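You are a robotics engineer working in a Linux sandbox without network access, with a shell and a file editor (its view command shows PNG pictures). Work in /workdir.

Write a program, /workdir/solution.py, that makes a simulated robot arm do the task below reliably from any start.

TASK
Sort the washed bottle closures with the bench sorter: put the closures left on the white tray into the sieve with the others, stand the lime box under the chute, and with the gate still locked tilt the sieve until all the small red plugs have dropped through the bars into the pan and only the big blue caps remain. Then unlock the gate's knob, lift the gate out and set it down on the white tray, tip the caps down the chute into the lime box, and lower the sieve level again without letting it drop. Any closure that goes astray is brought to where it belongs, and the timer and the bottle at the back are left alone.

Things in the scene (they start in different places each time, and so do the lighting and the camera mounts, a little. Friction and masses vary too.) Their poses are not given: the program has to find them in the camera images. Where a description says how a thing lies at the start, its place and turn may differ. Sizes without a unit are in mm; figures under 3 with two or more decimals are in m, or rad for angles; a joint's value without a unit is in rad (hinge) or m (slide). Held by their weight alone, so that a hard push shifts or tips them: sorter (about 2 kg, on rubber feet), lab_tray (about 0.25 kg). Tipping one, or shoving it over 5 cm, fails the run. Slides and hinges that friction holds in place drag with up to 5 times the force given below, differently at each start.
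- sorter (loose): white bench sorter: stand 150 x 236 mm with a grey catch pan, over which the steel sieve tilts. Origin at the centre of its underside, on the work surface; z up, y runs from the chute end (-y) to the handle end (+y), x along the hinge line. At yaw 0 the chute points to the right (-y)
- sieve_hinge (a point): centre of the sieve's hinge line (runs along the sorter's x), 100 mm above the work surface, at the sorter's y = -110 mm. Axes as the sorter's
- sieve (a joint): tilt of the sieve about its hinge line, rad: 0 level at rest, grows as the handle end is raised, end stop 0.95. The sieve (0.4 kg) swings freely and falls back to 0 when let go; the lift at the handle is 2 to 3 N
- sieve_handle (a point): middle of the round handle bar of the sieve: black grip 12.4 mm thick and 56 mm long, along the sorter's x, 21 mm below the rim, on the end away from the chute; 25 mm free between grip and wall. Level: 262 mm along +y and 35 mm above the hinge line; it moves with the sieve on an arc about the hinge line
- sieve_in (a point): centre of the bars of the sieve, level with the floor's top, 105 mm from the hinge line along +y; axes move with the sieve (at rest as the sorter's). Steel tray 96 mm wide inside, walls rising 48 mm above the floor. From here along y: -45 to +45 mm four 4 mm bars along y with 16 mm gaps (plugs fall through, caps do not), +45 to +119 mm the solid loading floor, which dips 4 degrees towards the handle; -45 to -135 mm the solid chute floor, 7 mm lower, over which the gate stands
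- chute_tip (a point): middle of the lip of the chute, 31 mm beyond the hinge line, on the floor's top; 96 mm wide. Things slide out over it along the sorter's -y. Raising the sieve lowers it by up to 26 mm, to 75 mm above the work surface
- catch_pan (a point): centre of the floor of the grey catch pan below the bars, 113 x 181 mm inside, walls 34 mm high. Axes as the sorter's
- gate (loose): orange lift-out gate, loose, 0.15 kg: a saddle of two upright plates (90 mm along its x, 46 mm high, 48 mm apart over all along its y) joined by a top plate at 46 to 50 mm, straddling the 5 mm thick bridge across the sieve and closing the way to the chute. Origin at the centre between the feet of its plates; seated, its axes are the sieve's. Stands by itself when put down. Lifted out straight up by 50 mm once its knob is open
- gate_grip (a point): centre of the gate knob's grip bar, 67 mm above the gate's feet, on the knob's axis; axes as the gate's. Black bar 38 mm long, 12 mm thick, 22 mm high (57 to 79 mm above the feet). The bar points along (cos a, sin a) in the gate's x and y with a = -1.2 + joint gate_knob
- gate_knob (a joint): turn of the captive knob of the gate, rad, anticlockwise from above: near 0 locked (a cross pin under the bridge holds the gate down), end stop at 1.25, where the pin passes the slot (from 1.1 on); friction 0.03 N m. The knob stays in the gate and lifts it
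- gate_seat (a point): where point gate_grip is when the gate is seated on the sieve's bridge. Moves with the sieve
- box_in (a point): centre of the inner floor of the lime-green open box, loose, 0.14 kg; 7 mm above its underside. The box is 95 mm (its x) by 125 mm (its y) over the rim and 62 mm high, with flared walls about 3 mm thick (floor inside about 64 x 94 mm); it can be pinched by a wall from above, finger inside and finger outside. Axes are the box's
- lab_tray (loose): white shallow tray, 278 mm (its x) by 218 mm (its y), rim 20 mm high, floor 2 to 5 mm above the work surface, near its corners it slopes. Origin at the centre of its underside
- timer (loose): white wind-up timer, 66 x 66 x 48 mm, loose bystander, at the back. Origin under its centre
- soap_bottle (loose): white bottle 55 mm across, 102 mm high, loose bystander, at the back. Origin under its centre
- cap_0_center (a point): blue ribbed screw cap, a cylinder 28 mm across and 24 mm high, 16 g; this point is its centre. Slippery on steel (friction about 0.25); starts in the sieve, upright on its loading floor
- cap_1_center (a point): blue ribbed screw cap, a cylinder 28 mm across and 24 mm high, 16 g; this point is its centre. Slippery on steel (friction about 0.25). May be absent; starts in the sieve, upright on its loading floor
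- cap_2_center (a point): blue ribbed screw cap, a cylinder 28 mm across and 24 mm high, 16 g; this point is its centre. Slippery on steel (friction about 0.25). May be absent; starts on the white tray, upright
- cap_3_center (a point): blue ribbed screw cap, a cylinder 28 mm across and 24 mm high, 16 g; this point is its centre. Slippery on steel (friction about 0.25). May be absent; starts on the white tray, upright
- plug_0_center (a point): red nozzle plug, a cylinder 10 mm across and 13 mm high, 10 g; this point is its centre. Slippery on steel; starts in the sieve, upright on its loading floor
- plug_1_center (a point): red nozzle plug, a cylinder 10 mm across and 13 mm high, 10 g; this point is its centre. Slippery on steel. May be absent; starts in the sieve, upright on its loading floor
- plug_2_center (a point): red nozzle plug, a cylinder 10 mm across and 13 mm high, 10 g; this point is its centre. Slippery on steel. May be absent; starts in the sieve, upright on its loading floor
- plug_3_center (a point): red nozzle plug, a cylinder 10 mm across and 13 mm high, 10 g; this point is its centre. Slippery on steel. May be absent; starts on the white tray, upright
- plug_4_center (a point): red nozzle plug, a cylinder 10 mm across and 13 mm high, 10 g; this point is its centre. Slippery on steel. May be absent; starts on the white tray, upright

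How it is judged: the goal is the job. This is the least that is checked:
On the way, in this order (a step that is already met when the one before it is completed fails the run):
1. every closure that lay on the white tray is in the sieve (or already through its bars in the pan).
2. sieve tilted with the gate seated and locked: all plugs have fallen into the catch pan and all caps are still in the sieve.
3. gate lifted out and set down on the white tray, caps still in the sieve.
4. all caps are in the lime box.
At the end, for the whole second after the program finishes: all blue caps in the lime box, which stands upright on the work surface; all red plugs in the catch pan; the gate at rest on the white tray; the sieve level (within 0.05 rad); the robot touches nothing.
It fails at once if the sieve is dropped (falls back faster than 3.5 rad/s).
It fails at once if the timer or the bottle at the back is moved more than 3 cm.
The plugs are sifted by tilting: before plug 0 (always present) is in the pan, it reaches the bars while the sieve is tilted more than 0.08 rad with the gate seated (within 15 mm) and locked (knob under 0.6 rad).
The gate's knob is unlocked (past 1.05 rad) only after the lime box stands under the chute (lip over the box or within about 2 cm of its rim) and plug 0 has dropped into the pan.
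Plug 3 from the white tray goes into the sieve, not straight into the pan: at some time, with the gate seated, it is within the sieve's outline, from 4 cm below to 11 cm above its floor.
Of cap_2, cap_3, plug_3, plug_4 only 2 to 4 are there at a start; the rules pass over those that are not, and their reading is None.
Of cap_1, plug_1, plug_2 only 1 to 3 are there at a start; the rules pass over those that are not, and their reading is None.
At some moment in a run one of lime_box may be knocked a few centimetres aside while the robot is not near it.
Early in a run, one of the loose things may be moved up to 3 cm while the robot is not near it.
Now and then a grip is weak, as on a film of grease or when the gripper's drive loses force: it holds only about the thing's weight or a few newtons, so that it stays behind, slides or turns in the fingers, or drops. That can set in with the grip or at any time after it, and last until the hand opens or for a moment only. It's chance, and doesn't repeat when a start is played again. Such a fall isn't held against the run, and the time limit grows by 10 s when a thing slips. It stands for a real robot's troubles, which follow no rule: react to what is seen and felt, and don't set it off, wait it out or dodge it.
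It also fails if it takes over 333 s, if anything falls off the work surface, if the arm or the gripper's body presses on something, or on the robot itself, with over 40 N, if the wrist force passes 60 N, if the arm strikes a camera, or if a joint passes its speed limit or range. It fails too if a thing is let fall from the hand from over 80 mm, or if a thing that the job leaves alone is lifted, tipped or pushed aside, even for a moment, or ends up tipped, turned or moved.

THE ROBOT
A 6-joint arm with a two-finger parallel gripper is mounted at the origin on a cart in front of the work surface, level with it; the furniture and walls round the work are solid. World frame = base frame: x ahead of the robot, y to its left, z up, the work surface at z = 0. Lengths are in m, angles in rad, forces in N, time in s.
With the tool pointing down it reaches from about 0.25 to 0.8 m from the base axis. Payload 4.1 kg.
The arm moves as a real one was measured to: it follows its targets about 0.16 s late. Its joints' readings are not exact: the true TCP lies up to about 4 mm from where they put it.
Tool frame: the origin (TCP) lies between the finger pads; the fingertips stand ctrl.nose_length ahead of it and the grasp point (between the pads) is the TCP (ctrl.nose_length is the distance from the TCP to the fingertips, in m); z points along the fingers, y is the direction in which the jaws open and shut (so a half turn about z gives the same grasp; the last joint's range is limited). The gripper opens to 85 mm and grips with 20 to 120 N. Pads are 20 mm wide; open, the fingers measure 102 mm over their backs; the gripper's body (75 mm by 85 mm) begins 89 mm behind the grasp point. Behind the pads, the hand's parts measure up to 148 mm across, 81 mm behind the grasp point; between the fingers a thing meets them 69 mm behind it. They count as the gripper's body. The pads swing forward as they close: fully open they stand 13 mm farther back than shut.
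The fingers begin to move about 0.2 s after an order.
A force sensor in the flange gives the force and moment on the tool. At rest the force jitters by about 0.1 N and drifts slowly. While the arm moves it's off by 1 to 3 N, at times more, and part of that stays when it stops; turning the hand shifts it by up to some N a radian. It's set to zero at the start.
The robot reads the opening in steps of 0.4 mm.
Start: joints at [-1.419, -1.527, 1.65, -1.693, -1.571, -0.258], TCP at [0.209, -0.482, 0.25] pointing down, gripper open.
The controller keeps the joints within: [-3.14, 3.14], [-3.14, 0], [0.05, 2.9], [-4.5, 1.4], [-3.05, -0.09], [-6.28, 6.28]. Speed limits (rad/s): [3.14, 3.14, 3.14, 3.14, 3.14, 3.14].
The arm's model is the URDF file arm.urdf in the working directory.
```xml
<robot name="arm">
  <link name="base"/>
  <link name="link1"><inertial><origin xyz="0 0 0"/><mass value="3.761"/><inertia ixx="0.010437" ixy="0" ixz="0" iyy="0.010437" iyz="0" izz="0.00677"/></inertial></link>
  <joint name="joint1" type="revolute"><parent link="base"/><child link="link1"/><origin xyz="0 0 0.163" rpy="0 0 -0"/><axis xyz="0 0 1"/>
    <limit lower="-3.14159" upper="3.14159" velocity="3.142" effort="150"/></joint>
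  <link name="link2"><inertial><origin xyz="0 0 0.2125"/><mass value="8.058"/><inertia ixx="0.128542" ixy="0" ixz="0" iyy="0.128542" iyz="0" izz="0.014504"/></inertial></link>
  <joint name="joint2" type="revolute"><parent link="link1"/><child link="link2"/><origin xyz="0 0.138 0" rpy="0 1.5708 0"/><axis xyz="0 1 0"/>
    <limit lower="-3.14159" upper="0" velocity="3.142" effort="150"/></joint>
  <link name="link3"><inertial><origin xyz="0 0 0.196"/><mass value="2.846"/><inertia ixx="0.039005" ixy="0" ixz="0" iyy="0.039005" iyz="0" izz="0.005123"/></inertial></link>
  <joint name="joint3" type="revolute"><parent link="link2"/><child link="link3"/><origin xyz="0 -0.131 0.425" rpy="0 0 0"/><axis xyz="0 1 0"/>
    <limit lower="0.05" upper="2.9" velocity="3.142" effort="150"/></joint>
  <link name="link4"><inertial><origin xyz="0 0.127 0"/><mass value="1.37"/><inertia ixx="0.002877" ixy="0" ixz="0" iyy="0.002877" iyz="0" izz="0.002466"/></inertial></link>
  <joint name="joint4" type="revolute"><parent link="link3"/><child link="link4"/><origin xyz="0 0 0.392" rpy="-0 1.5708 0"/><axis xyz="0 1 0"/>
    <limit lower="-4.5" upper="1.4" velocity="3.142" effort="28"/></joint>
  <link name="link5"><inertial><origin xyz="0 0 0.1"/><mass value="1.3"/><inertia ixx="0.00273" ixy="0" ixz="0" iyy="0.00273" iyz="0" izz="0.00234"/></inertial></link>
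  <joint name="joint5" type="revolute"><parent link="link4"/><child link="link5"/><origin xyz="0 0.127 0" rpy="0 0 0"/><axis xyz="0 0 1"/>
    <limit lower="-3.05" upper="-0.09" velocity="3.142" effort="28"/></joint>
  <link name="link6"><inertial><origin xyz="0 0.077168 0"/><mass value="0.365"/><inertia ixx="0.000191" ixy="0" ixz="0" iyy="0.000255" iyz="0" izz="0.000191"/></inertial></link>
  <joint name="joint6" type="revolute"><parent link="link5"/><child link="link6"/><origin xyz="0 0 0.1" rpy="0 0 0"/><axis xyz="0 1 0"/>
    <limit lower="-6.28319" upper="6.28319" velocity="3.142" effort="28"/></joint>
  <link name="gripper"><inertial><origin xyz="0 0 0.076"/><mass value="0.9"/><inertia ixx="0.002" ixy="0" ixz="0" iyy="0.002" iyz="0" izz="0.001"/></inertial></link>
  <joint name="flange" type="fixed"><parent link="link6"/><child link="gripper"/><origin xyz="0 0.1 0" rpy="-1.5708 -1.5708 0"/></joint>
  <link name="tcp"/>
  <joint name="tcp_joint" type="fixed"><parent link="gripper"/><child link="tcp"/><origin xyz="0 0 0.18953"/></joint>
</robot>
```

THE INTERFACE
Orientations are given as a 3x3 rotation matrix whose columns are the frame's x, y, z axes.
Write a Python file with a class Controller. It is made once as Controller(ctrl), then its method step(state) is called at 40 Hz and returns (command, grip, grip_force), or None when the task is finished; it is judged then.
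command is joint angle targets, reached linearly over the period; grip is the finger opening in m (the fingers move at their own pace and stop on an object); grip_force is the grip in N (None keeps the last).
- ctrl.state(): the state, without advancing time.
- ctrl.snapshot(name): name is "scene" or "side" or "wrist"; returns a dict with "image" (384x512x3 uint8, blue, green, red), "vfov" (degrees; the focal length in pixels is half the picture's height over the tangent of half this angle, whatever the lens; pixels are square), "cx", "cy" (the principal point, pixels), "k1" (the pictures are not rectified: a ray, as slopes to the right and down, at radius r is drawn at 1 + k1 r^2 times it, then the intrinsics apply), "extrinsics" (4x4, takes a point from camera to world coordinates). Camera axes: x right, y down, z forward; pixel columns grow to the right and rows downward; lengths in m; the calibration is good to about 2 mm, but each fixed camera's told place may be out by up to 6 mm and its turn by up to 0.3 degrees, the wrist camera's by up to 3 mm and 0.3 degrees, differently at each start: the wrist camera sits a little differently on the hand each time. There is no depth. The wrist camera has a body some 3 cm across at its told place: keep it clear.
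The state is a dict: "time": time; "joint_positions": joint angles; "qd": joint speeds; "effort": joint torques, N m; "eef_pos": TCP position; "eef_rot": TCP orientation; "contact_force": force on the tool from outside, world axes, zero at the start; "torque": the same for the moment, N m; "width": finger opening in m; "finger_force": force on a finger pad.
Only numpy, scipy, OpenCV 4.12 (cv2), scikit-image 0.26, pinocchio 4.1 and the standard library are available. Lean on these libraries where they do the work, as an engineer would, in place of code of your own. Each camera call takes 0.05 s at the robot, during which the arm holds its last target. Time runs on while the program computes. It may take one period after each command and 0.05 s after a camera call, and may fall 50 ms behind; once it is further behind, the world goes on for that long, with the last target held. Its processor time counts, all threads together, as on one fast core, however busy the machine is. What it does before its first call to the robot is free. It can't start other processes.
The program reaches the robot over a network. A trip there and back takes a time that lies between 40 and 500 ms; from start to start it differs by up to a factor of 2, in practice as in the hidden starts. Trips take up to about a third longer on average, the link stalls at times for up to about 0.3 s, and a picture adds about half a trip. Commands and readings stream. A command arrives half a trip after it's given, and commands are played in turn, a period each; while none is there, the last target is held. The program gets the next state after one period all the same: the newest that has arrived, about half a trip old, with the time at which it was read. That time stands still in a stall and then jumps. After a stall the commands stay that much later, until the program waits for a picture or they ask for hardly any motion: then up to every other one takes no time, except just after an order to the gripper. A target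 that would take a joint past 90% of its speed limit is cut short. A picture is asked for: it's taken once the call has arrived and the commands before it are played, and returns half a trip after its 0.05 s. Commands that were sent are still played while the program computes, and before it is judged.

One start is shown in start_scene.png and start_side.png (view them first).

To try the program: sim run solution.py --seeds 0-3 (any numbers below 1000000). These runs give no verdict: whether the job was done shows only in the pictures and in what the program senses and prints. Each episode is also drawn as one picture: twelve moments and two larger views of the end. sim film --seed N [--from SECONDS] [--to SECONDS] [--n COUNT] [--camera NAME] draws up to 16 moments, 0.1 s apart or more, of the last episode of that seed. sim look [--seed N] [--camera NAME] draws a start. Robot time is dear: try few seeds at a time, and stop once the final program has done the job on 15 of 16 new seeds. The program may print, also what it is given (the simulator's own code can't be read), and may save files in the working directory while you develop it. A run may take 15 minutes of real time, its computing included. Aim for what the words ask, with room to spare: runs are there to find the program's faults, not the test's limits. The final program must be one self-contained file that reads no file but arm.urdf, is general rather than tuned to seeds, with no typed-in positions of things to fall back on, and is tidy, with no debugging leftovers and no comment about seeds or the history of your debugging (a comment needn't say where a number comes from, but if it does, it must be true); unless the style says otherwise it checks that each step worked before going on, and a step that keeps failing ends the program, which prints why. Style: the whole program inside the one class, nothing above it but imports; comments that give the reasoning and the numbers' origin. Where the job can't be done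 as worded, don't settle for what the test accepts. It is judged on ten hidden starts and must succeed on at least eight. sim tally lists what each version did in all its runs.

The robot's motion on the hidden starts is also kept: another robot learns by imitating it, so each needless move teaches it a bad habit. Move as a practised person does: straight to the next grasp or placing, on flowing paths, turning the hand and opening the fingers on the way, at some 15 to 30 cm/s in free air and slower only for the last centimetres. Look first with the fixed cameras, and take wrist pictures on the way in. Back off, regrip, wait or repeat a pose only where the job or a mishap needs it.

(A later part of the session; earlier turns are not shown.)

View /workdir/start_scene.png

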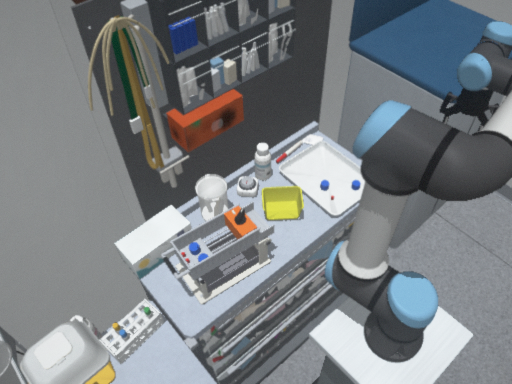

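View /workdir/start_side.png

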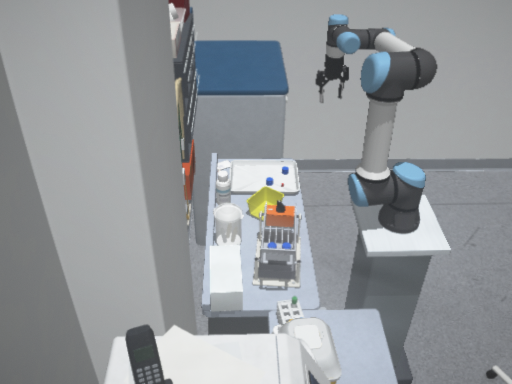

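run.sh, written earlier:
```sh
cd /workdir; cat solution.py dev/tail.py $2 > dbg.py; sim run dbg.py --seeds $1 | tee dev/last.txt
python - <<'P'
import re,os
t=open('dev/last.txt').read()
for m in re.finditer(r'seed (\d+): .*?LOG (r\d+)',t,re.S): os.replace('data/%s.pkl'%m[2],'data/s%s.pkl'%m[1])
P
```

```bash
cd /workdir && sed -n 1,520p solution.py
```

```bash
cd /workdir && sed -n 520,1000p solution.py
```

```bash
cd /workdir && sed -n 1000,1500p solution.py
```

```bash
cd /workdir && cat dev/off.py dev/ed.py dev/tail.py dev/fl.py dev/run.sh; cat dev/audit.py; ls data | head -100
```

```text
import cv2
import numpy as np
import pinocchio as pin
from scipy.ndimage import uniform_filter
from scipy.optimize import least_squares


class Controller:
    """Sorts bottle closures with the bench sorter.

    The job is one generator (`job`); each `yield` is one control period.

    A hand pose is (x, y, z, lean about x, lean about y, yaw). With all three angles 0 the
    fingers point down, the jaws open along y and the wrist camera is on the +x side.
    A thing's pose is (x, y, z, yaw). The sieve's frame has its origin at the centre of the
    hinge line, the sorter's axes at rest, and tilts with the sieve.

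    The fixed cameras say roughly where things are. Every grasp is then measured with the
    wrist camera from a few centimetres before it, where the errors of the joint readings
    cancel. A probe on the bench showed the arm to be as stiff as 40 N/mm, too stiff to feel
    for a surface over this link, so fingers and things stop 2 to 3 mm short of surfaces.
    """

    class GaveUp(Exception):
        """A step keeps failing; the message says which."""

    PERIOD = 0.025
    TRIES = 4
    FAST, SLOW = 0.28, 0.07     # m/s in free air and over the last centimetres
    ACCEL = 0.9                 # m/s^2
    LEVER = 0.17                # m of path that 1 rad of turn counts as: 1.6 rad/s at most
    # Things are carried with the lightest grip. One that has slid down the pads then slides
    # back as it is set down, at a measured 49 N, under the wrist's limit of 60 N.
    GRIP = 20.0
    BUMP = 10.0                 # N that mean contact; motion alone gives 1 to 3 N

    # Sieve frame, from the task's description. The hinge is 100 mm up; the floor is
    # 35 + 21 - 48 = 8 mm above it and the chute 7 mm lower. RIM is the top of the seated
    # gate's body, 2 mm above the walls.
    HINGE_Z, FLOOR, CHUTE, RIM, HALF_WIDTH = 0.100, 0.008, 0.001, 0.058, 0.048
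    LIP_Y, BARS_Y, LOADING_Y, END_Y = -0.031, 0.060, 0.150, 0.224
    HANDLE = np.array([0.0, 0.262, 0.035])
    SEAT = np.array([0.0, 0.0455, 0.008])       # the seated gate's origin, measured in pictures
    # The box's rim is 47.5 mm from its centre and the stand ends at y = -8 mm. This leaves
    # 9 mm between the two and the lip 14 mm inside the rim.
    BOX_Y = -0.0645
    BOX_CLEAR_Y = -0.110    # far enough from the chute for the hand to reach into the box
    TRAY_FLOOR, BOX_FLOOR = 0.0035, 0.007

    IN_SIEVE = ("floor", "bars", "chute")
    SIZE = {"cap": (0.028, 0.024), "plug": (0.010, 0.013)}      # diameter, height
    # OpenCV hue range, then least saturation for the wrist camera and for the softer fixed
    # cameras; read off pictures in light, shadow and glare. The bench stays under 50.
    COLOUR = {"cap": (103, 120, 85, 120), "plug": (172, 4, 85, 60),
              "gate": (7, 19, 140, 115), "box": (24, 40, 110, 85)}

    def __init__(self, ctrl):
        self.ctrl = ctrl
        self.model = pin.buildModelFromUrdf("arm.urdf")
        self.data = self.model.createData()
        self.tcp = self.model.getFrameId("tcp")
        self.state = self.q = self.pose = None
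        self.opening, self.force = 0.085, self.GRIP
        self.camera_shift, self.tcp_in_camera = np.zeros(3), np.zeros(3)
        self.sorter = self.box = self.tray = self.gate = None
        self.scene = None       # the scene camera's picture at the last check of the box
        self.gate_seated = True
        self.knob = -1.2        # direction of the knob's bar on the gate; this is locked
        self.gate_hang, self.gate_by_knob = 0.0, True   # how the carried gate is held
        self.tilt = 0.0
        self.held = None        # the opening at which the thing in hand was gripped
        self.to_fetch = []      # closures known to lie where they don't belong
        self.out_of_reach = []  # and those of them that the fingers can't get at
        self.loaded = None      # how many caps and plugs are known to be in the sieve
        self.doubts = []        # what couldn't be put right or confirmed
        self.routine = self.job()

    def step(self, state):
        self.state = state
        try:
            next(self.routine)
        except StopIteration:
            return None
        except self.GaveUp as why:
            print("Giving up:", why)
            return None
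        return self.q, self.opening, self.force

    # ------------------------------------------------------------------ the job

    def job(self):
        self.first_look()
        yield from self.fetch_closures()
        yield from self.place_box()
        yield from self.fetch_closures()
        yield from self.sift()
        yield from self.remove_gate()
        yield from self.pour()
        if self.doubts:
            print("Finished, but", "; ".join(self.doubts))
        else:
            print("Done: caps in the box, plugs in the pan, gate on the tray, sieve level.")

    def first_look(self):
        """Find everything with the fixed cameras and calibrate the wrist camera."""
        rot = self.state["eef_rot"]
        self.q = np.array(self.state["joint_positions"])
        self.pose = np.r_[self.state["eef_pos"], 0, 0, np.arctan2(rot[1, 0], rot[0, 0])]
        fixed = [self.picture("scene"), self.picture("side")]
        wrist = self.picture("wrist")
        self.calibrate(wrist)
        self.box = self.find(fixed, "box")
        self.gate = self.find(fixed, "gate")
        if self.box is None or self.gate is None:
            raise self.GaveUp("the fixed cameras don't show the lime box and the gate")
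        # The gate looks the same after a half turn; the chute is on the side of the box.
        if self.local(self.gate, self.box[:3])[1] > 0:
            self.gate[3] = self.wrap(self.gate[3] + np.pi)
        self.sorter = np.r_[self.world(self.gate, -self.SEAT)[:2], self.HINGE_Z, self.gate[3]]
        self.tray = self.find_tray(fixed)
        if self.tray is None:
            raise self.GaveUp("the fixed cameras don't show the white tray")
        for pic in fixed + [wrist]:
            self.note(pic)

    def fetch_closures(self):
        """Bring each known misplaced closure to the sieve or, once the gate is out, a cap
        to the box. Returns the kinds that were picked up."""
        failures, kinds = 0, set()
        while self.to_fetch:
            if failures > 2 * self.TRIES:
                raise self.GaveUp("a closure can't be picked up and carried")
            item = min(self.to_fetch, key=lambda c: np.linalg.norm(c["at"] - self.pose[:3]))
            grip = yield from self.pick_closure(item, failures)
            if grip is None:
                failures += 1
                continue
            kinds.add(item["kind"])
            to_box = item["kind"] == "cap" and not self.gate_seated
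            put = self.put_in_box if to_box else self.put_in_sieve
            if not (yield from put(item["kind"], grip)):
                failures += 1
                print("A", item["kind"], "slipped out of the fingers; looking for it.")
                yield from self.search_for(item["kind"])
        return kinds

    def pick_closure(self, item, failures):
        """Grip a closure. Returns how far it reaches ahead of the TCP, or None."""
        kind = item["kind"]
        diameter, height = self.SIZE[kind]
        grasp, self.opening, _ = self.plan_pick(item, failures)
        clear_z = max(grasp[2] + 0.035, self.skyline(grasp[None, :2])[0] + 0.02)
        if item["on"] == "bench":   # seen from above the things at the back before going in
            clear_z = max(clear_z, 0.14)
        yield from self.travel(self.backed_off(grasp, clear_z - grasp[2] + 0.03))
        item = self.look_closely_at(item)
        if item is None:
            return None
        grasp, opening, clearance = self.plan_pick(item, failures)
        if clearance < 0 and item["on"] == "box" and not self.box_in_place(self.BOX_CLEAR_Y):
            self.forget(item)       # it is seen again when the box has been drawn clear
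            yield from self.place_box(self.BOX_CLEAR_Y)
            return None
        if clearance < (-0.003 if item["on"] == "box" else 0):      # the light box gives way
            self.doubts.append(f"the fingers don't fit round a {kind} on the {item['on']}")
            self.out_of_reach.append(item)
            self.forget(item)
            return None
        self.opening = opening
        if not (yield from self.descend(grasp, clear_z)):
            return None
        if not (yield from self.close(diameter / 2, np.hypot(diameter, height))):
            yield from self.release(opening)
            return None
        self.forget(item)
        along = self.rotation(grasp)[:, 2]
        return (item["at"] - grasp[:3]) @ along \
            + (height * abs(along[2]) + diameter * np.hypot(*along[:2])) / 2

    def look_closely_at(self, item):
        """Measure a closure from the pose before its grasp. None if it isn't there."""
        pic = self.picture("wrist")

        def nearest():
            self.note(pic)
            self.forget(item)
            near = [c for c in self.to_fetch if c["kind"] == item["kind"]
                    and np.linalg.norm((c["at"] - item["at"])[:2]) < 0.05]
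            return min(near, key=lambda c: np.linalg.norm(c["at"] - item["at"]), default=None)

        if item["on"] != "tray":
            self.update_box([pic])
        seen = nearest()
        if item["on"] == "tray" and (
                seen is None or np.linalg.norm(seen["at"] - item["at"]) > 0.018):
            # Further off than the cameras disagree: the tray may have been moved.
            self.tray = self.find_tray([self.picture("scene"), self.picture("side")], self.tray)
            seen = nearest()
        if seen is None and item["on"] != "tray":
            self.doubts.append(f"a {item['kind']} seen on the {item['on']} wasn't found there")
        return seen

    def put_in_sieve(self, kind, grip):
        """Carry the closure in hand to a free place in the sieve. False if it was lost."""
        if not (yield from self.travel(self.sieve_view())):
            return False
        pic = self.picture("wrist")
        self.update_sorter(pic)
        self.update_box([pic])
        if kind == "cap":
            grip = max(grip, self.cap_hang(pic) - 0.004)
        seen = self.note(pic)
        self.loaded = {k: len(self.in_sieve(seen, k)) for k in self.SIZE}
        place, opening = self.plan_place(kind, grip, seen)
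        yield from self.descend(place, clear_z=self.HINGE_Z + self.RIM + grip + 0.012)
        if self.lost():
            return False
        yield from self.release(opening)
        self.loaded[kind] += 1
        return True

    def put_in_box(self, kind, grip):
        """Lower the cap in hand into the part of the box that the chute leaves open."""
        x, y, _ = self.world(self.sorter, [0, self.BOX_Y - 0.012, 0])
        centre = self.local(self.box, [x, y, 0])[:2].clip([-0.02, -0.012], [0.02, 0.012])
        # Let go above two layers of caps; the fall is 48 mm at most.
        spot = self.world(self.box, np.r_[centre, self.BOX_FLOOR + 0.048 + grip])
        yaw = self.nearest_yaw(self.box[3] - np.pi / 2, -np.pi / 2)
        if not (yield from self.travel(np.r_[spot, 0, 0, yaw], approach=0.04)):
            return False
        yield from self.release(self.SIZE[kind][0] + 0.012)
        return True

    def search_for(self, kind):
        """After a drop, look from here and then along the bench until the closure is seen."""
        self.held, self.opening = None, 0.06
        known = len(self.to_fetch)
        yield from self.wait(0.5)
        stops = [self.box, self.world(self.sorter, [0, 0.14, 0]), self.tray]
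        stops.sort(key=lambda p: np.linalg.norm(p[:2] - self.pose[:2]))
        for stop in [None] + stops:
            if stop is not None:
                yield from self.travel(np.r_[stop[0] - 0.03, stop[1], 0.27, 0, 0, 0])
            pic = self.picture("wrist")
            self.update_box([pic])
            in_sieve = len(self.in_sieve(self.note(pic), kind))
            if len(self.to_fetch) > known:
                return
            if self.loaded and in_sieve > self.loaded[kind]:
                self.loaded[kind] = in_sieve
                return
        self.doubts.append(f"a dropped {kind} wasn't seen again; it may be in the sieve or pan")

    def box_in_place(self, goal_y=BOX_Y):
        """True if the box stands square to the sieve at `goal_y`. At BOX_Y it is then under
        the whole lip and reaches 65 mm or more beyond it."""
        x, y, _ = self.local(self.sorter, self.box[:3])
        turn = self.wrap(self.box[3] - self.sorter[3], np.pi)
        return abs(x) < 0.012 and -0.009 < y - goal_y < 0.016 and abs(turn) < 0.14

    def place_box(self, goal_y=BOX_Y):
        """Pinch the box by a long wall and stand it under the chute, long side to the lip."""
        for _ in range(self.TRIES + 1):
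            if self.box_in_place(goal_y):
                return
            self.opening = 0.036
            yield from self.travel(self.backed_off(self.plan_box_grip()[0], 0.085))
            if not self.update_box([self.picture("wrist")]):
                self.refind_box()
                continue
            if self.box_in_place(goal_y):
                return
            grasp, wall_yaw = self.plan_box_grip()
            if not (yield from self.descend(grasp)):
                continue
            if (yield from self.close(0.0007, 0.014)):
                yield from self.carry_box(grasp, wall_yaw, goal_y)
            yield from self.release(0.030)
            yield from self.check_box()
        if not self.box_in_place(goal_y):
            raise self.GaveUp("the box can't be stood under the chute")

    def check_box(self):
        """Look at the box and round it from above, a pose on the way to the handle."""
        yield from self.travel(self.box_view())
        if not self.gate_seated:    # to check the gate by, and the box before the pouring
            self.scene = self.picture("scene")
        pic = self.picture("wrist")
        if not self.update_box([pic]):
            self.refind_box()
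        self.note(pic)

    def refind_box(self):
        box = self.find([self.picture("scene"), self.picture("side")], "box")
        if box is None:
            raise self.GaveUp("the box isn't standing anywhere in view")
        self.box = box

    def carry_box(self, grasp, wall_yaw, goal_y):
        """Move the gripped box 18 mm above the bench, which keeps its rim under the chute."""
        start = np.r_[self.box[:3], wall_yaw]
        hold = self.local(start, grasp[:3])
        origin = self.local(self.sorter, start[:3])
        turn = self.wrap(wall_yaw - self.sorter[3])

        def hand(share, lift):
            # Away from the things at the back first, turning later, and never nearer to
            # the stand than at the end. `reach` is the turned rim's extent towards it.
            left = turn * (1 - share ** 1.5)
            x = origin[0] * (1 - share) ** 1.5
            y = origin[1] + (goal_y - origin[1]) * share
            if 0 < share < 1:
                reach = 0.0505 * abs(np.sin(left)) + 0.0355 * abs(np.cos(left)) + 0.012
                y = min(y, self.BOX_Y + 0.0475 - reach)
            box = np.r_[self.world(self.sorter, [x, y, 0])[:2], start[2] + lift,
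                        self.sorter[3] + left]
            lean = self.turn_z(left - turn)[:2, :2] @ grasp[3:5]
            return np.r_[self.world(box, hold), lean, grasp[5] + left - turn]

        legs = [(hand(0, 0.018), self.SLOW)]
        legs += [(hand(s, 0.018), 0.18) for s in (0.2, 0.4, 0.6, 0.8)]
        legs += [(hand(1, 0.014), 0.18), (hand(1, 0.0015), 0.05)]
        yield from self.move(legs, blend=0.012)
        self.box = np.r_[self.world(self.sorter, [0, goal_y, 0])[:2], start[2], self.sorter[3]]

    def sift(self):
        """Tilt with the gate locked until no plug is left in the sieve or astray."""
        for _ in range(self.TRIES):
            yield from self.place_box()
            grasp, _ = yield from self.take_handle()
            yield from self.tilt_until_free_of("plug", grasp)
            left = self.in_sieve((yield from self.check_sieve(0.13)), "plug")
            if left and all(c["on"] == "bars" for c in left):
                # Two plugs together in the pan look like one on the bars, but from further
                # along they seem to have moved.
                again = self.in_sieve((yield from self.check_sieve(0.08)), "plug")
                left = [c for c in left
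                        if any(np.linalg.norm(c["at"] - d["at"]) < 0.004 for d in again)]
            fetched = yield from self.fetch_closures()
            if not left and "plug" not in fetched:
                return
        raise self.GaveUp("a plug stays in the sieve")

    def pour(self):
        """Tip the caps into the box, then put right whatever went astray."""
        false_alarm = False
        for _ in range(self.TRIES + 1):
            yield from self.place_box()
            box_from_scene = self.fit([self.scene], "box", self.box)
            grasp, wrist = yield from self.take_handle()
            # The box may have been knocked meanwhile. From here the wrist camera sees its far
            # end and the scene camera its near end; each is compared with its own last view.
            knocked = self.sticks_out(wrist, self.box) or (
                box_from_scene is not None
                and self.sticks_out(self.picture("scene"), box_from_scene))
            if knocked and not false_alarm:
                print("The box seems to have been knocked aside.")
                yield from self.release(0.028)
                yield from self.check_box()
                false_alarm = self.box_in_place()
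                continue
            yield from self.tilt_until_free_of("cap", grasp)
            # From just beyond the lip the camera sees the box's floor and the bars at once.
            seen = yield from self.check_sieve(-0.045)
            left = self.in_sieve(seen, "cap") + [c for c in seen if c["on"] == "floor"]
            self.note(self.picture("scene"))
            fetched = yield from self.fetch_closures()
            if not left and "plug" not in fetched:
                if "cap" not in fetched and not any(c["on"] == "box" for c in seen):
                    raise self.GaveUp("the sieve is empty, but no cap is to be seen in the box")
                return
            yield from self.check_box()
        raise self.GaveUp("the sieve can't be emptied into the box")

    def check_sieve(self, y):
        """Look down into the level sieve and return all the closures in view."""
        yield from self.travel(self.sieve_view(y))
        pic = self.picture("wrist")
        if self.gate_seated:
            self.update_sorter(pic)
        self.update_box([pic])
        return self.note(pic)

    def tilt_until_free_of(self, kind, grasp):
        """Tilt until no closure of this kind is seen in the sieve, lower it and let go."""
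        # Sliding starts at about atan(0.25) + the floor's 4 degree dip = 0.31 rad. Passing
        # that slowly keeps the closures slow; each further try goes steeper.
        for top in (0.55, 0.68, 0.80):
            if not (yield from self.swing(grasp, [(0.16, 0.45), (0.42, 0.2), (top, 0.3)])):
                break
            yield from self.wait(0.3)
            if not self.in_sieve(self.closures(self.picture("wrist")), kind):
                break
            if top < 0.80:
                yield from self.swing(grasp, [(0.12, 0.5)])
        if not self.lost():
            # 0.004 rad is 1 mm short of the rests, so the hand doesn't press on them.
            yield from self.swing(grasp, [(0.07, 0.5), (0.004, 0.15)])
        if self.lost():
            print("The handle slipped out of the fingers.")
        self.tilt = 0.0
        yield from self.release(0.028)

    def take_handle(self):
        """Grip the handle bar. Returns the hand's pose and the picture taken on the way in."""
        for _ in range(self.TRIES):
            self.opening = 0.026
            yield from self.travel(self.backed_off(self.plan_handle_grip(), 0.06))
            pic = self.picture("wrist")
            if not self.update_handle(pic):
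                yield from self.travel(self.sieve_view())
                self.update_sorter(self.picture("wrist"))
                continue
            grasp = self.plan_handle_grip()
            if not (yield from self.descend(grasp)):
                continue
            if (yield from self.close(0.006, 0.017)):
                return grasp, pic
            yield from self.release(0.026)
        raise self.GaveUp("the sieve's handle can't be gripped")

    def swing(self, grasp, legs):
        """Move the hand with the sieve about the hinge; legs are (tilt, rad/s)."""
        hinge, axis = self.sorter[:3], self.turn_z(self.sorter[3])[:, 0]
        lean = grasp[3:5] @ axis[:2]
        radius = np.linalg.norm(grasp[:3] - hinge)
        path, tilt = [], self.tilt
        for goal, rate in legs:
            for a in np.linspace(tilt, goal, 2 + int(abs(goal - tilt) / 0.04))[1:]:
                at = hinge + pin.exp3(axis * a) @ (grasp[:3] - hinge)
                path.append((np.r_[at, axis[:2] * (lean + a), grasp[5]],
                             rate * np.hypot(radius, self.LEVER)))
            tilt = goal
        yield from self.move(path)
        self.tilt = self.pose[3:5] @ axis[:2] - lean
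        return not self.lost()

    def remove_gate(self):
        """Unlock the knob, lift the gate out and stand it on the tray."""
        for _ in range(2 * self.TRIES):
            if self.gate_seated:
                yield from self.place_box()
                yield from self.unlock_and_lift()
            else:
                yield from self.pick_fallen_gate()
            if self.gate_seated:
                continue
            if self.held is not None:
                yield from self.put_gate_on_tray()
            yield from self.check_box()
            if self.gate_is_on_tray():
                return
        raise self.GaveUp("the gate can't be brought to the tray")

    def gate_is_on_tray(self):
        """Look for the gate where it was put down and, failing that, everywhere."""
        standing = self.fit([self.scene], "gate", self.gate)
        if standing is not None and np.linalg.norm(standing[:3] - self.gate[:3]) < 0.02:
            centre = standing[:3] + [0, 0, 0.025]
        else:
            centre = self.spot([self.scene, self.picture("side")], "gate", 0.04)
        if centre is None:
            raise self.GaveUp("the gate is nowhere to be seen")
        self.gate[:3] = centre - [0, 0, 0.025]
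        # Within the rim by the gate's half length, and not propped up on something.
        return np.all(abs(self.local(self.tray, centre)) < [0.094, 0.066, 0.07])

    def unlock_and_lift(self):
        """Turn the knob and draw the gate out of its seat."""
        self.opening = 0.036
        self.gate = np.r_[self.world(self.sorter, self.SEAT), self.sorter[3]]
        yield from self.travel(self.backed_off(self.plan_knob_grip(self.knob), 0.04))
        pic = self.picture("wrist")
        seen = self.fit([pic], "gate", self.gate, height_spread=0.004)
        if seen is None or abs(seen[2] - self.gate[2]) > 0.007:
            self.gate_seated = False
            return
        self.gate = np.r_[seen[:2], self.gate[2], seen[3]]
        self.update_box([pic])
        if not self.box_in_place():
            return
        self.knob = self.knob_direction(pic)
        grasp = self.plan_knob_grip(self.knob)
        if not (yield from self.descend(grasp)):
            return
        unloaded = self.state["contact_force"][2]
        if (yield from self.close(0.005, 0.016, force=45.0)):     # firm, so that the knob keeps up
            # The pin passes from 1.1 rad to the stop at 1.25. At 1.19 the bar points
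            # 0.01 rad short of the sieve's x.
            self.knob = -0.01
            unlocked = np.r_[grasp[:5], self.sorter[3] + self.knob]
            yield from self.move([(unlocked, 1.2 * self.LEVER)])
            yield from self.settle()
            # A pin that caught would lift the free sieve with an estimated 11 N, so the
            # first millimetres are slow and watched. The feet clear the bridge after 50 mm.
            up = np.array([0, 0, 1.0, 0, 0, 0])
            legs = [(unlocked + 0.007 * up, 0.015), (unlocked + 0.066 * up, 0.1)]
            if (yield from self.move(legs, within=(unloaded - 8, np.inf))):
                self.gate_seated, self.force = False, self.GRIP
                self.gate_hang, self.gate_by_knob = grasp[2] - self.gate[2], True
                return
            if not self.lost():
                yield from self.move([(unlocked + 0.001 * up, 0.04)])
        print("The gate didn't come out.")
        yield from self.release(0.036)

    def put_gate_on_tray(self):
        """Carry the gate over the middle of the tray and set it down there."""
        yaw = self.nearest_yaw(self.tray[3], self.pose[5])
        place = np.r_[self.tray[:2], self.TRAY_FLOOR + self.gate_hang + 0.002, 0, 0, yaw]
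        if (yield from self.travel(place + [0, 0, 0.035, 0, 0, 0], hang=self.gate_hang)):
            if self.gate_by_knob:
                # It may have slid down the fingers; measure how far below them it hangs.
                pic = self.picture("wrist")
                hung = np.r_[pic["hand"][:2], pic["hand"][2] - self.gate_hang, yaw]
                seen = self.fit([pic], "gate", hung, height_spread=0.05)
                slid = 0.017 if seen is None else hung[2] - seen[2]
                place[2] += np.clip(slid - 0.002, 0, 0.03)
            yield from self.descend(place)
        self.gate = np.r_[place[:2], self.TRAY_FLOOR, yaw]
```

```text
        self.gate = np.r_[place[:2], self.TRAY_FLOOR, yaw]
        if self.lost():
            print("The gate slipped out of the fingers.")
        yield from self.release(min(self.held + 0.024, 0.085))

    def pick_fallen_gate(self):
        """Find how a dropped gate lies, from two sides, and pick it up again."""
        self.opening = 0.07
        centre, pics = self.gate[:3] + [0, 0, 0.025], []
        for side in (-1, 1):
            view = np.r_[centre + [-0.05, side * 0.04, 0.15], 0, 0, 0]
            view[2] = max(view[2], self.skyline(view[None, :2])[0] + 0.05)
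            yield from self.travel(view)
            pics.append(self.picture("wrist"))
        self.update_box(pics)
        lie = self.fit_fallen_gate(pics, centre)
        if lie is None:
            return
        centre, axes = lie
        feet = centre - 0.025 * axes[:, 2]
        if axes[2, 2] > 0.99 and np.linalg.norm(self.local(self.sorter, feet) - self.SEAT) < 0.006:
            self.gate_seated = True
            return
        plan = self.plan_fallen_gate_grip(centre, axes)
        if plan is None:
            raise self.GaveUp("the gate has fallen where the fingers can't get round it")
        grasp, thickness = plan
        self.opening = thickness + 0.018
        yield from self.travel(self.backed_off(grasp, 0.05))
        if not (yield from self.descend(grasp)):
            return
        if not (yield from self.close(thickness - 0.008, thickness + 0.008)):
            yield from self.release(thickness + 0.02)
            return
        corners = (self.shape("gate") - [0, 0, 0.025]) @ axes.T
        corners = centre + np.vstack([corners, 0.054 * axes[:, 2]])     # and the knob's top
        self.gate_hang = ((corners - grasp[:3]) @ self.rotation(grasp)[:, 2]).max() + 0.004
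        self.gate_by_knob = False
        yield from self.move([(self.backed_off(grasp, 0.06), 0.1)])

    # ------------------------------------------------------------------ grasp planning

    def tip(self, opening):
        """How far the fingertips are ahead of the TCP; they swing back 13 mm when open."""
        return self.ctrl.nose_length - 0.013 * (opening / 0.085) ** 2

    def clearance(self, poses, opening, points):
        """For each hand pose, the distance from the hand to the nearest obstacle point.

        The hand is a stack of blocks (half width, half span, front end), read off wrist
        pictures of the fingers; the last two are the linkage and the body as described.
        """
        half = opening / 2
        blocks = [(0.011, half + 0.009, self.tip(opening)), (0.014, half + 0.015, -0.025),
                  (0.020, half + 0.034, -0.050), (0.020, 0.074, -0.075), (0.038, 0.043, -0.089)]
        rots = np.array([self.rotation(p) for p in poses])
        p = (points[None] - poses[:, None, :3]) @ rots
        x, y, z = abs(p[..., 0]), abs(p[..., 1]), p[..., 2]
        return np.min([np.maximum(np.maximum(x - a, y - b), z - c).min(1)
                       for a, b, c in blocks], axis=0)

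    def sorter_points(self):
        """Points along the top edges of the sieve, its hinge brackets, handle and gate."""
        w, end = self.HALF_WIDTH, self.END_Y
        lines = [([-w, end, self.RIM], [w, end, self.RIM]),
                 ([-w, self.LIP_Y, self.CHUTE], [w, self.LIP_Y, self.CHUTE]),
                 (self.HANDLE + [-w, 0, 0.006], self.HANDLE + [w, 0, 0.006])]
        for side in (-1, 1):
            lines += [([side * w, 0.015, self.RIM], [side * w, end, self.RIM]),
                      ([side * w, self.LIP_Y, 0.035], [side * w, 0.015, 0.035]),
                      ([side * 0.072, -0.01, 0.01], [side * 0.072, 0.02, 0.01])]
            y = self.SEAT[1] + side * 0.024
            lines += [([-w, y, self.RIM], [w, y, self.RIM])]
        if self.gate_seated:
            lines += [(self.SEAT + [-0.007, 0.018, 0.079], self.SEAT + [0.007, -0.018, 0.079])]
        return self.world(self.sorter, np.vstack([self.line(a, b) for a, b in lines]))

    def closure_points(self, closures):
        """Points round the tops of closures."""
        rings = [np.empty((0, 3))]
        for c in closures:
            diameter, height = self.SIZE[c["kind"]]
            rings.append(c["at"] + self.ring(0, 0, diameter / 2, height / 2))
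        return np.vstack(rings)

    def rim_points(self, pose, half_x, half_y, z):
        corners = np.array([[1, 1, 1], [-1, 1, 1], [-1, -1, 1], [1, -1, 1]]) * [half_x, half_y, z]
        return self.world(pose, np.vstack([self.line(corners[i - 1], corners[i])
                                           for i in range(4)]))

    def obstacles(self):
        """Points on the sieve, round its stand and, at three heights, on the box's walls."""
        walls = [self.rim_points(self.box, 0.047 + 0.012 * h, 0.032 + 0.012 * h, 0.007 + 0.055 * h)
                 for h in (0.2, 0.6, 1)]
        stand = np.r_[self.world(self.sorter, [0, 0.110, 0])[:2], 0, self.sorter[3]]
        return np.vstack([self.sorter_points(), *walls,
                          self.rim_points(stand, 0.077, 0.120, 0.012),
                          self.rim_points(stand, 0.072, 0.116, 0.050),
                          self.rim_points(self.box, 0.0625, 0.0475, 0.062)])

    def plan_pick(self, item, failures):
        """Grasp, opening and clearance for a closure: clear of its neighbours, with little
        turning and, only where it is tight, a narrow opening, a lean or the pads off centre."""
        diameter, height = self.SIZE[item["kind"]]
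        # Tips 3 mm above the floor for a plug; lower after a mishap, as it may lie on its side.
        air = 0.007 if item["kind"] == "cap" else 0.003 if failures == 0 else 0.0015
        others = [c for c in self.to_fetch if np.linalg.norm(c["at"] - item["at"]) > diameter / 2]
        points = np.vstack([self.closure_points(others), self.obstacles()])
        points = points[np.argsort(np.linalg.norm(points[:, :2] - item["at"][:2], axis=1))[:260]]
        stray = item["on"] != "tray"
        # (lean about the jaws' axis, shift along the pads); a leaning pad's low corner, 11 mm
        # from its middle, is the part that is put beside the closure.
        variants = [(0, 0), (0, -0.006), (0, 0.006)] + stray * [(0.35, -0.006), (-0.35, 0.006)]
        poses, effort = [], []
        for yaw in np.arange(-9, 7) * np.pi / 12:
            ahead, left, _ = self.turn_z(yaw).T
            # The camera is best on the side from which the closure has been seen.
            side = (item["seen_from"] - item["at"])[:2]
            hidden = stray * (1 - ahead[:2] @ side / max(np.linalg.norm(side), 0.05))
            for lean, shift in variants:
                tips = item["at"] + shift * ahead + [0, 0, air - height / 2 + 0.011 * abs(lean)]
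                poses.append(self.backed_off(np.r_[tips, lean * left[:2], yaw], self.tip(diameter)))
                effort.append(0.0008 * abs(yaw - self.pose[5]) + 0.001 * abs(yaw - self.sorter[3])
                              + 0.5 * abs(shift) + 0.005 * abs(lean) + 0.002 * hidden)
        poses = np.array(poses)
        # The tray's rim is known to a centimetre only: it sways the choice, but bars none.
        rim = self.clearance(poses, diameter + 0.02, self.rim_points(self.tray, 0.133, 0.103, 0.02))
        options = []
        for play in (0.020, 0.012):
            free = self.clearance(poses, diameter + play, points)
            score = np.minimum(free, 0.008) + 3 * np.minimum(free, 0.001) + 0.3 * play
            score += 0.4 * np.minimum(rim, 0.008) - effort
            i = score.argmax()
            options.append((score[i], poses[i], diameter + play, free[i]))
        return max(options, key=lambda option: option[0])[1:]

    def plan_place(self, kind, grip, closures):
        """Where to set a closure down in the sieve, and the opening that lets it go.

        Plugs go on the loading floor, well back from the bars, so that it is the tilt that
        sifts them. Caps go there too or, leaving that room for plugs, across two bars.
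        """
        diameter = self.SIZE[kind][0]
        opening = diameter + 0.008
        there = [c for c in closures if c["on"] in self.IN_SIEVE]
        if kind == "cap":
            spots = [(x, y) for x in (-0.02, 0, 0.02) for y in np.arange(0.10, 0.205, 0.008)]
        else:
            spots = [(x, y) for x in np.arange(-0.036, 0.037, 0.004)
                     for y in np.arange(0.168, 0.213, 0.004)]
        spots = np.array([(x, y, self.floor_height(y)) for x, y in spots])
        feet = self.world(self.sorter, spots)
        room = np.full(len(feet), 0.006)
        for c in there:
            gap = np.linalg.norm(feet[:, :2] - c["at"][:2], axis=1)
            room = np.minimum(room, gap - (diameter + self.SIZE[c["kind"]][0]) / 2)
        best = np.argsort(-room, kind="stable")[:max(8, np.sum(room > 0.004))][:70]
        points = np.vstack([self.sorter_points(), self.closure_points(there)])
        points = points[np.linalg.norm(points[:, :2] - feet[best, :2].mean(0), axis=1) < 0.12]
        # Higher releases let the fingers stay above neighbouring plugs or caps.
        options = np.array([(i, drop, turn) for i in best for drop in (0.003, 0.014, 0.026)
                            for turn in (0, -np.pi / 2)])
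        index, drop, turn = options[:, 0].astype(int), options[:, 1], options[:, 2]
        poses = np.c_[feet[index], np.zeros((len(index), 2)), self.sorter[3] + turn]
        poses[:, 2] += grip + drop
        free = np.minimum(self.clearance(poses, opening, points), room[index])
        score = np.minimum(free, 0.004) + 0.05 * np.minimum(free, 0.008)
        score -= 0.09 * drop + 0.0008 * abs(turn)
        score += 0.004 * spots[index, 1] * (1 if kind == "plug" else -1)
        # Three caps in a row would reach from the gate to the loading floor and dam the
        # plugs, and fewer can prop one up on a bar, so lanes with few caps are preferred.
        lanes = [self.local(self.sorter, c["at"])[0] for c in there if c["kind"] == "cap"]
        ahead = (abs(spots[index, :1] - lanes) < (0.024 if kind == "cap" else 0.012)).sum(1)
        score -= (0.0005 if kind == "cap" else 0.0001) * ahead ** 2
        return poses[score.argmax()], opening

    def floor_height(self, y):
        return self.FLOOR - max(y - self.LOADING_Y, 0) * np.tan(np.radians(4))

    def plan_box_grip(self):
        """A pinch on a long wall, and the box's yaw with that wall on its -y side.

        That wall ends up away from the chute. Of the two, the one facing the robot is taken
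        unless it means much more turning, which keeps the hand from the things at the back.
        The hand leans with the wall's flare: atan(12.5 / 55) = 0.22 rad.
        """
        yaw = self.nearest_yaw(self.box[3], self.sorter[3] - 0.6)
        frame = np.r_[self.box[:3], yaw]
        lean = 0.22 * self.turn_z(yaw)[:2, 0]
        shifts = np.array([0, -0.012, 0.012, -0.024, 0.024])
        poses = np.array([np.r_[self.world(frame, [s, -0.0425, 0.055]), lean, yaw]
                          for s in shifts])
        free = self.clearance(poses, 0.036, self.sorter_points())
        return poses[np.argmax(np.minimum(free, 0.008) - 0.05 * abs(shifts))], yaw

    def plan_handle_grip(self):
        """The hand leans 0.5 rad away from the sieve, so that the bar lies on the lower
        finger and the hand is upright at full tilt. With the bar 6 mm ahead of the TCP
        the inner fingertip stays about 6 mm from the wall."""
        lean = -0.5 * self.turn_z(self.sorter[3])[:2, 0]
        return self.backed_off(np.r_[self.world(self.sorter, self.HANDLE), lean,
                                     self.sorter[3]], 0.006)

    def plan_knob_grip(self, direction):
        """Fingertips 3 mm above the foot of the bar, which is 57 mm above the gate's feet."""
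        return np.r_[self.gate[:2], self.gate[2] + 0.060 + self.tip(0.012), 0, 0,
                     self.gate[3] + direction]

    def plan_fallen_gate_grip(self, centre, axes):
        """A grasp and the thickness gripped, or None if the hand would hit something.

        It is the knob if that faces up, or the two plates from outside. Lying on a plate,
        the gate is taken by its top and the upper plate's edge, to one side of the knob.
        """
        down = np.array([0, 0, -1.0])
        options = []        # (point on top, approach, direction of the jaws, depth, thickness)
        if axes[2, 2] > 0.75:
            options.append((centre + 0.054 * axes[:, 2], -axes[:, 2], axes[:, 1], 0.017, 0.012))
        on_plate = abs(axes[2, 1]) > 0.7
        jaws = axes[:, 2 if on_plate else 1]
        approach = down + jaws[2] * jaws
        approach /= np.linalg.norm(approach)
        to_surface = np.min([0.045, 0.024, 0.025] / (abs(approach @ axes) + 1e-6))
        for shift in (-0.029, 0.029) if on_plate else (0,):
            top = centre + shift * axes[:, 0] - to_surface * approach
            options += [(top, approach, jaws, depth, 0.049) for depth in (0.022, 0.013)]
        points = np.vstack([self.obstacles(), self.rim_points(self.tray, 0.133, 0.103, 0.020)])
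        best = (0.0, None)
        for top, approach, jaws, depth, thickness in options:
            lean = np.cross(down, approach)
            lean *= np.arccos(min(-approach[2], 1)) / (np.linalg.norm(lean) + 1e-9)
            along = pin.exp3(-lean) @ np.cross(jaws, approach)
            yaw = self.nearest_yaw(np.arctan2(along[1], along[0]), -0.3)
            grasp = np.r_[top + (depth - self.tip(thickness)) * approach, lean[:2], yaw]
            free = min(self.clearance(grasp[None], thickness + 0.018, points)[0], 0.006)
            score = free * (2 - np.linalg.norm(lean) + 5 * top[2] + depth)
            if score > best[0]:
                best = (score, (grasp, thickness))
        return best[1]

    def sieve_view(self, y=0.14):
        """A pose from which the wrist camera sees the sieve's whole floor past the fingers."""
        return np.r_[self.world(self.sorter, [-0.045, y, 0.13]), 0, 0, self.sorter[3]]

    def box_view(self):
        return np.r_[self.world(self.sorter, [-0.03, -0.085, 0.10]), 0, 0, self.sorter[3]]

    # ------------------------------------------------------------------ motion

    def move(self, legs, blend=0.03, within=(-np.inf, np.inf)):
        """Flow through legs of (pose, speed) with rounded corners and stop at the last.

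        Returns False, having stopped early, if the thing in hand is lost or the upward
        force on the tool leaves the range `within`.
        """
        scale = np.r_[1, 1, 1, [self.LEVER] * 3]
        nodes, speeds = [self.pose * scale], []
        for pose, speed in legs:
            if np.linalg.norm(pose * scale - nodes[-1]) > 2e-4:
                nodes.append(pose * scale)
                speeds.append(speed)
        if not speeds:
            return not self.lost()
        path, allowed = self.round_corners(nodes, speeds, blend)
        steps = np.diff(path, axis=0)
        ds = np.linalg.norm(steps, axis=1)
        bend = np.linalg.norm(np.diff(steps / ds[:, None], axis=0), axis=1) / ds[1:]
        v = np.r_[0, np.minimum(allowed[1:-1], np.sqrt(self.ACCEL / (bend + 1e-9))), 0]
        for i in range(len(ds)):
            v[i + 1] = min(v[i + 1], np.sqrt(v[i] ** 2 + 2 * self.ACCEL * ds[i]))
        for i in reversed(range(len(ds))):
            v[i] = min(v[i], np.sqrt(v[i + 1] ** 2 + 2 * self.ACCEL * ds[i]))
        times = np.r_[0, np.cumsum(2 * ds / (v[1:] + v[:-1]))]
        ticks = np.arange(1, int(times[-1] / self.PERIOD) + 2) * self.PERIOD
        poses = np.array([np.interp(ticks, times, column) for column in path.T]).T / scale
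        for pose in poses:
            self.command(pose)
            yield
            if self.lost() or not within[0] < self.state["contact_force"][2] < within[1]:
                return False
        return True

    @staticmethod
    def round_corners(nodes, speeds, blend):
        """Sample a polyline every 2 mm or less, with parabolas in place of its corners."""
        lengths = np.linalg.norm(np.diff(nodes, axis=0), axis=1)
        path, allowed = [nodes[0]], [speeds[0]]

        def extend(middle, end, speed):
            start = path[-1]
            length = np.linalg.norm(middle - start) + np.linalg.norm(end - middle)
            if length > 1e-6:
                u = np.linspace(0, 1, 4 + int(length / 0.002))[1:, None]
                path.extend((1 - u) ** 2 * start + 2 * u * (1 - u) * middle + u ** 2 * end)
                allowed.extend(np.interp(u[:, 0], [0, 1], speed))

        for i in range(1, len(nodes) - 1):
            cut = min(blend, lengths[i - 1] / 2, lengths[i] / 2)
            before = nodes[i] + (nodes[i - 1] - nodes[i]) * cut / lengths[i - 1]
            after = nodes[i] + (nodes[i + 1] - nodes[i]) * cut / lengths[i]
            extend((path[-1] + before) / 2, before, [speeds[i - 1]] * 2)
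            extend(nodes[i], after, speeds[i - 1:i + 1])
        extend((path[-1] + nodes[-1]) / 2, nodes[-1], [speeds[-1]] * 2)
        return np.array(path), np.array(allowed)

    def skyline(self, xy):
        """The height of what stands within 5 cm, the hand's reach, of points on the bench."""
        points = np.c_[xy, np.zeros(len(xy))]
        x, y, _ = self.local(self.sorter, points).T
        height = np.full(len(xy), 0.03)
        height[np.linalg.norm(xy - self.box[:2], axis=1) < 0.125] = 0.062
        if not self.gate_seated and self.held is None:
            near = np.linalg.norm(xy - self.gate[:2], axis=1) < 0.09
            height[near] = np.maximum(height[near], self.gate[2] + 0.079)
        beside = abs(x) < 0.11
        height[beside & (y > -0.06) & (y < 0.29)] = self.HINGE_Z + 0.041
        height[beside & (y > -0.02) & (y < 0.255)] = self.HINGE_Z + self.RIM
        if self.gate_seated:
            height[(abs(x) < 0.07) & (abs(y - self.SEAT[1]) < 0.055)] = self.HINGE_Z + 0.087
        return height

    def travel(self, goal, hang=0.025, approach=0.0):
        """Back out along the fingers and go to the goal on a taut arch over what is between.

        `hang` is how far the fingers or their load reach below the TCP; the last `approach`
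        metres are along the fingers. False if the thing in hand was lost.
        """
        start, legs = self.pose, []
        depth = self.skyline(start[None, :2])[0] + hang + 0.012 - start[2]
        if depth > 0:
            start = self.backed_off(start, depth + 0.008)
            legs.append((start, 0.18))
        end = self.backed_off(goal, approach)
        share = np.linspace(0, 1, 41)
        line = start + share[:, None] * (end - start)
        line[1:-1, 2] = np.maximum(line[1:-1, 2], self.skyline(line[1:-1, :2]) + hang + 0.016)
        i = 0
        while i < 40:       # the upper convex hull of the heights
            slope = (line[i + 1:, 2] - line[i, 2]) / (share[i + 1:] - share[i])
            i += 1 + np.flatnonzero(slope > slope.max() - 1e-9)[-1]
            legs.append((line[i], self.FAST))
        legs.append((goal, self.SLOW))
        return (yield from self.move(legs))

    def descend(self, goal, clear_z=None):
        """Line up with the goal, above `clear_z` if given, and go in along the fingers.
        On a bump, back out again and return False."""
        lined_up = 0.035 if clear_z is None else clear_z - goal[2]
        legs = [(self.backed_off(goal, d), speed)
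                for d, speed in ((lined_up, 0.22), (0.015, 0.16), (0, self.SLOW))
                if d == 0 or self.backed_off(goal, d)[2] < self.pose[2] - 0.003]
        bump = self.state["contact_force"][2] + self.BUMP
        if (yield from self.move(legs, blend=0.015, within=(-np.inf, bump))):
            return True
        if not self.lost():
            yield from self.move([(self.backed_off(self.pose, 0.012), 0.15)])
        return False

    def command(self, pose):
        """Set the joint targets for a hand pose by Newton steps from the last targets."""
        rot, q = self.rotation(pose), self.q
        for _ in range(3):
            jacobian = pin.computeFrameJacobian(self.model, self.data, q, self.tcp,
                                                pin.LOCAL_WORLD_ALIGNED)
            at = pin.updateFramePlacement(self.model, self.data, self.tcp)
            error = np.r_[pose[:3] - at.translation, pin.log3(rot @ at.rotation.T)]
            q = q + np.linalg.solve(jacobian, error)
        self.q, self.pose = q, pose

    def wait(self, seconds):
        for _ in range(round(seconds / self.PERIOD)):
            yield

    def settle(self):
        """Wait, 1 s at most, until the readings show the arm at its target."""
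        for _ in range(40):
            if np.abs(self.state["joint_positions"] - self.q).max() < 0.01:
                return
            yield

    def close(self, least, most, force=GRIP):
        """Close the fingers. True if they stop at a reading between `least` and `most`.
        The pads give, so that things read up to 4 mm thinner than they are."""
        self.opening, self.force = 0.0, force
        begin, open_width, readings = self.state["time"], self.state["width"], []
        while self.state["time"] < begin + 2.5:
            yield
            now, width = self.state["time"], self.state["width"]
            readings.append((now, width))
            earlier = [w for t, w in readings if t < now - 0.08]
            gripping = now > begin + 1.2 \
                or self.state["finger_force"] > 0.3 and width < open_width - 0.003
            if width < 0.0006 or (gripping and earlier and abs(earlier[-1] - width) < 0.0005):
                break
        self.held = self.state["width"] if least < self.state["width"] < most else None
        return self.held is not None

    def lost(self):
        """True if the fingers have closed through where the thing in hand was."""
        return self.held is not None and self.state["width"] < 0.3 * self.held

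    def release(self, opening):
        """Open the fingers and wait until they are seen to move."""
        self.held, self.opening = None, opening
        parted = min(self.state["width"] + 0.003, opening - 0.002)
        for _ in range(60):
            yield
            if self.state["width"] > parted:
                return

    # ------------------------------------------------------------------ cameras

    def picture(self, name):
        shot = self.ctrl.snapshot(name)
        rot, at = shot["extrinsics"][:3, :3], shot["extrinsics"][:3, 3]
        pic = {"image": shot["image"], "hsv": cv2.cvtColor(shot["image"], cv2.COLOR_BGR2HSV),
               "f": shot["image"].shape[0] / 2 / np.tan(np.radians(shot["vfov"]) / 2),
               "centre": np.array([shot["cx"], shot["cy"]]), "k1": shot["k1"],
               "rot": rot, "at": at, "wrist": name == "wrist"}
        if pic["wrist"]:
            # The arm lags its target, so the TCP is worked out from the camera's pose.
            pic["hand"] = at + rot @ self.tcp_in_camera
            pic["at"] = at + rot @ self.camera_shift
        return pic

    @staticmethod
    def slopes_of(pic, points):
        p = (np.asarray(points) - pic["at"]) @ pic["rot"]
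        return p[..., :2] / p[..., 2:]

    def project(self, pic, points):
        s = self.slopes_of(pic, points)
        return s * (1 + pic["k1"] * (s ** 2).sum(-1, keepdims=True)) * pic["f"] + pic["centre"]

    @staticmethod
    def slopes_at(pic, pixels):
        drawn = s = (np.asarray(pixels, float) - pic["centre"]) / pic["f"]
        for _ in range(4):
            s = drawn / (1 + pic["k1"] * (s ** 2).sum(-1, keepdims=True))
        return s

    def ray(self, pic, pixel):
        """The world direction of a pixel, of length 1 along the camera's axis."""
        return pic["rot"] @ np.r_[self.slopes_at(pic, pixel), 1]

    def hit(self, pic, pixel, z):
        ray = self.ray(pic, pixel)
        return pic["at"] + ray * (z - pic["at"][2]) / ray[2]

    def sample(self, pic, image, points):
        uv = self.project(pic, points).astype(np.float32)
        return cv2.remap(image, uv[..., 0], uv[..., 1], cv2.INTER_LINEAR,
                         borderMode=cv2.BORDER_REPLICATE)

    def calibrate(self, pic):
        """Find where the wrist camera really sits from the inner edges of the open pads.

        The pads are black, 20 mm wide and 85 mm apart. Their visible tips are 3.3 mm ahead
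        of the TCP: the mean over 30 pictures of the start pose.
        """
        at, rot = self.state["eef_pos"], self.state["eef_rot"]
        value = pic["hsv"][..., 2].astype(float)
        edges = []
        for side in (-1, 1):
            corners = at + np.array([[0.02, side * 0.0425, 0.0033], [-0.01, side * 0.0425, 0.0033],
                                     [-0.01, side * 0.0425, -0.04]]) @ rot.T
            u, v = self.project(pic, corners).T
            found = []
            for row in range(int(v[1]) - 20, int(v[1]) + 55):
                columns = int(np.interp(row, v, u)) - side * np.arange(-12, 13)
                line = value[row, columns]      # from the pad towards the gap
                dark = np.flatnonzero(line < 0.45 * np.median(line[-4:]))
                if len(dark) and 1 <= dark[-1] < len(line) - 3:
                    k = dark[-1]
                    light = (line[k:k + 2] - line[k - 1]) / max(line[k + 2] - line[k - 1], 1)
                    found.append((columns[k] - side * (1.5 - light.clip(0, 1).sum()), row))
            edges.append((corners, np.reshape(found, (-1, 2))))

        def misfit(shift_mm):
            moved = dict(pic, at=pic["at"] + pic["rot"] @ shift_mm / 1000)
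            errors = [shift_mm / 3]
```

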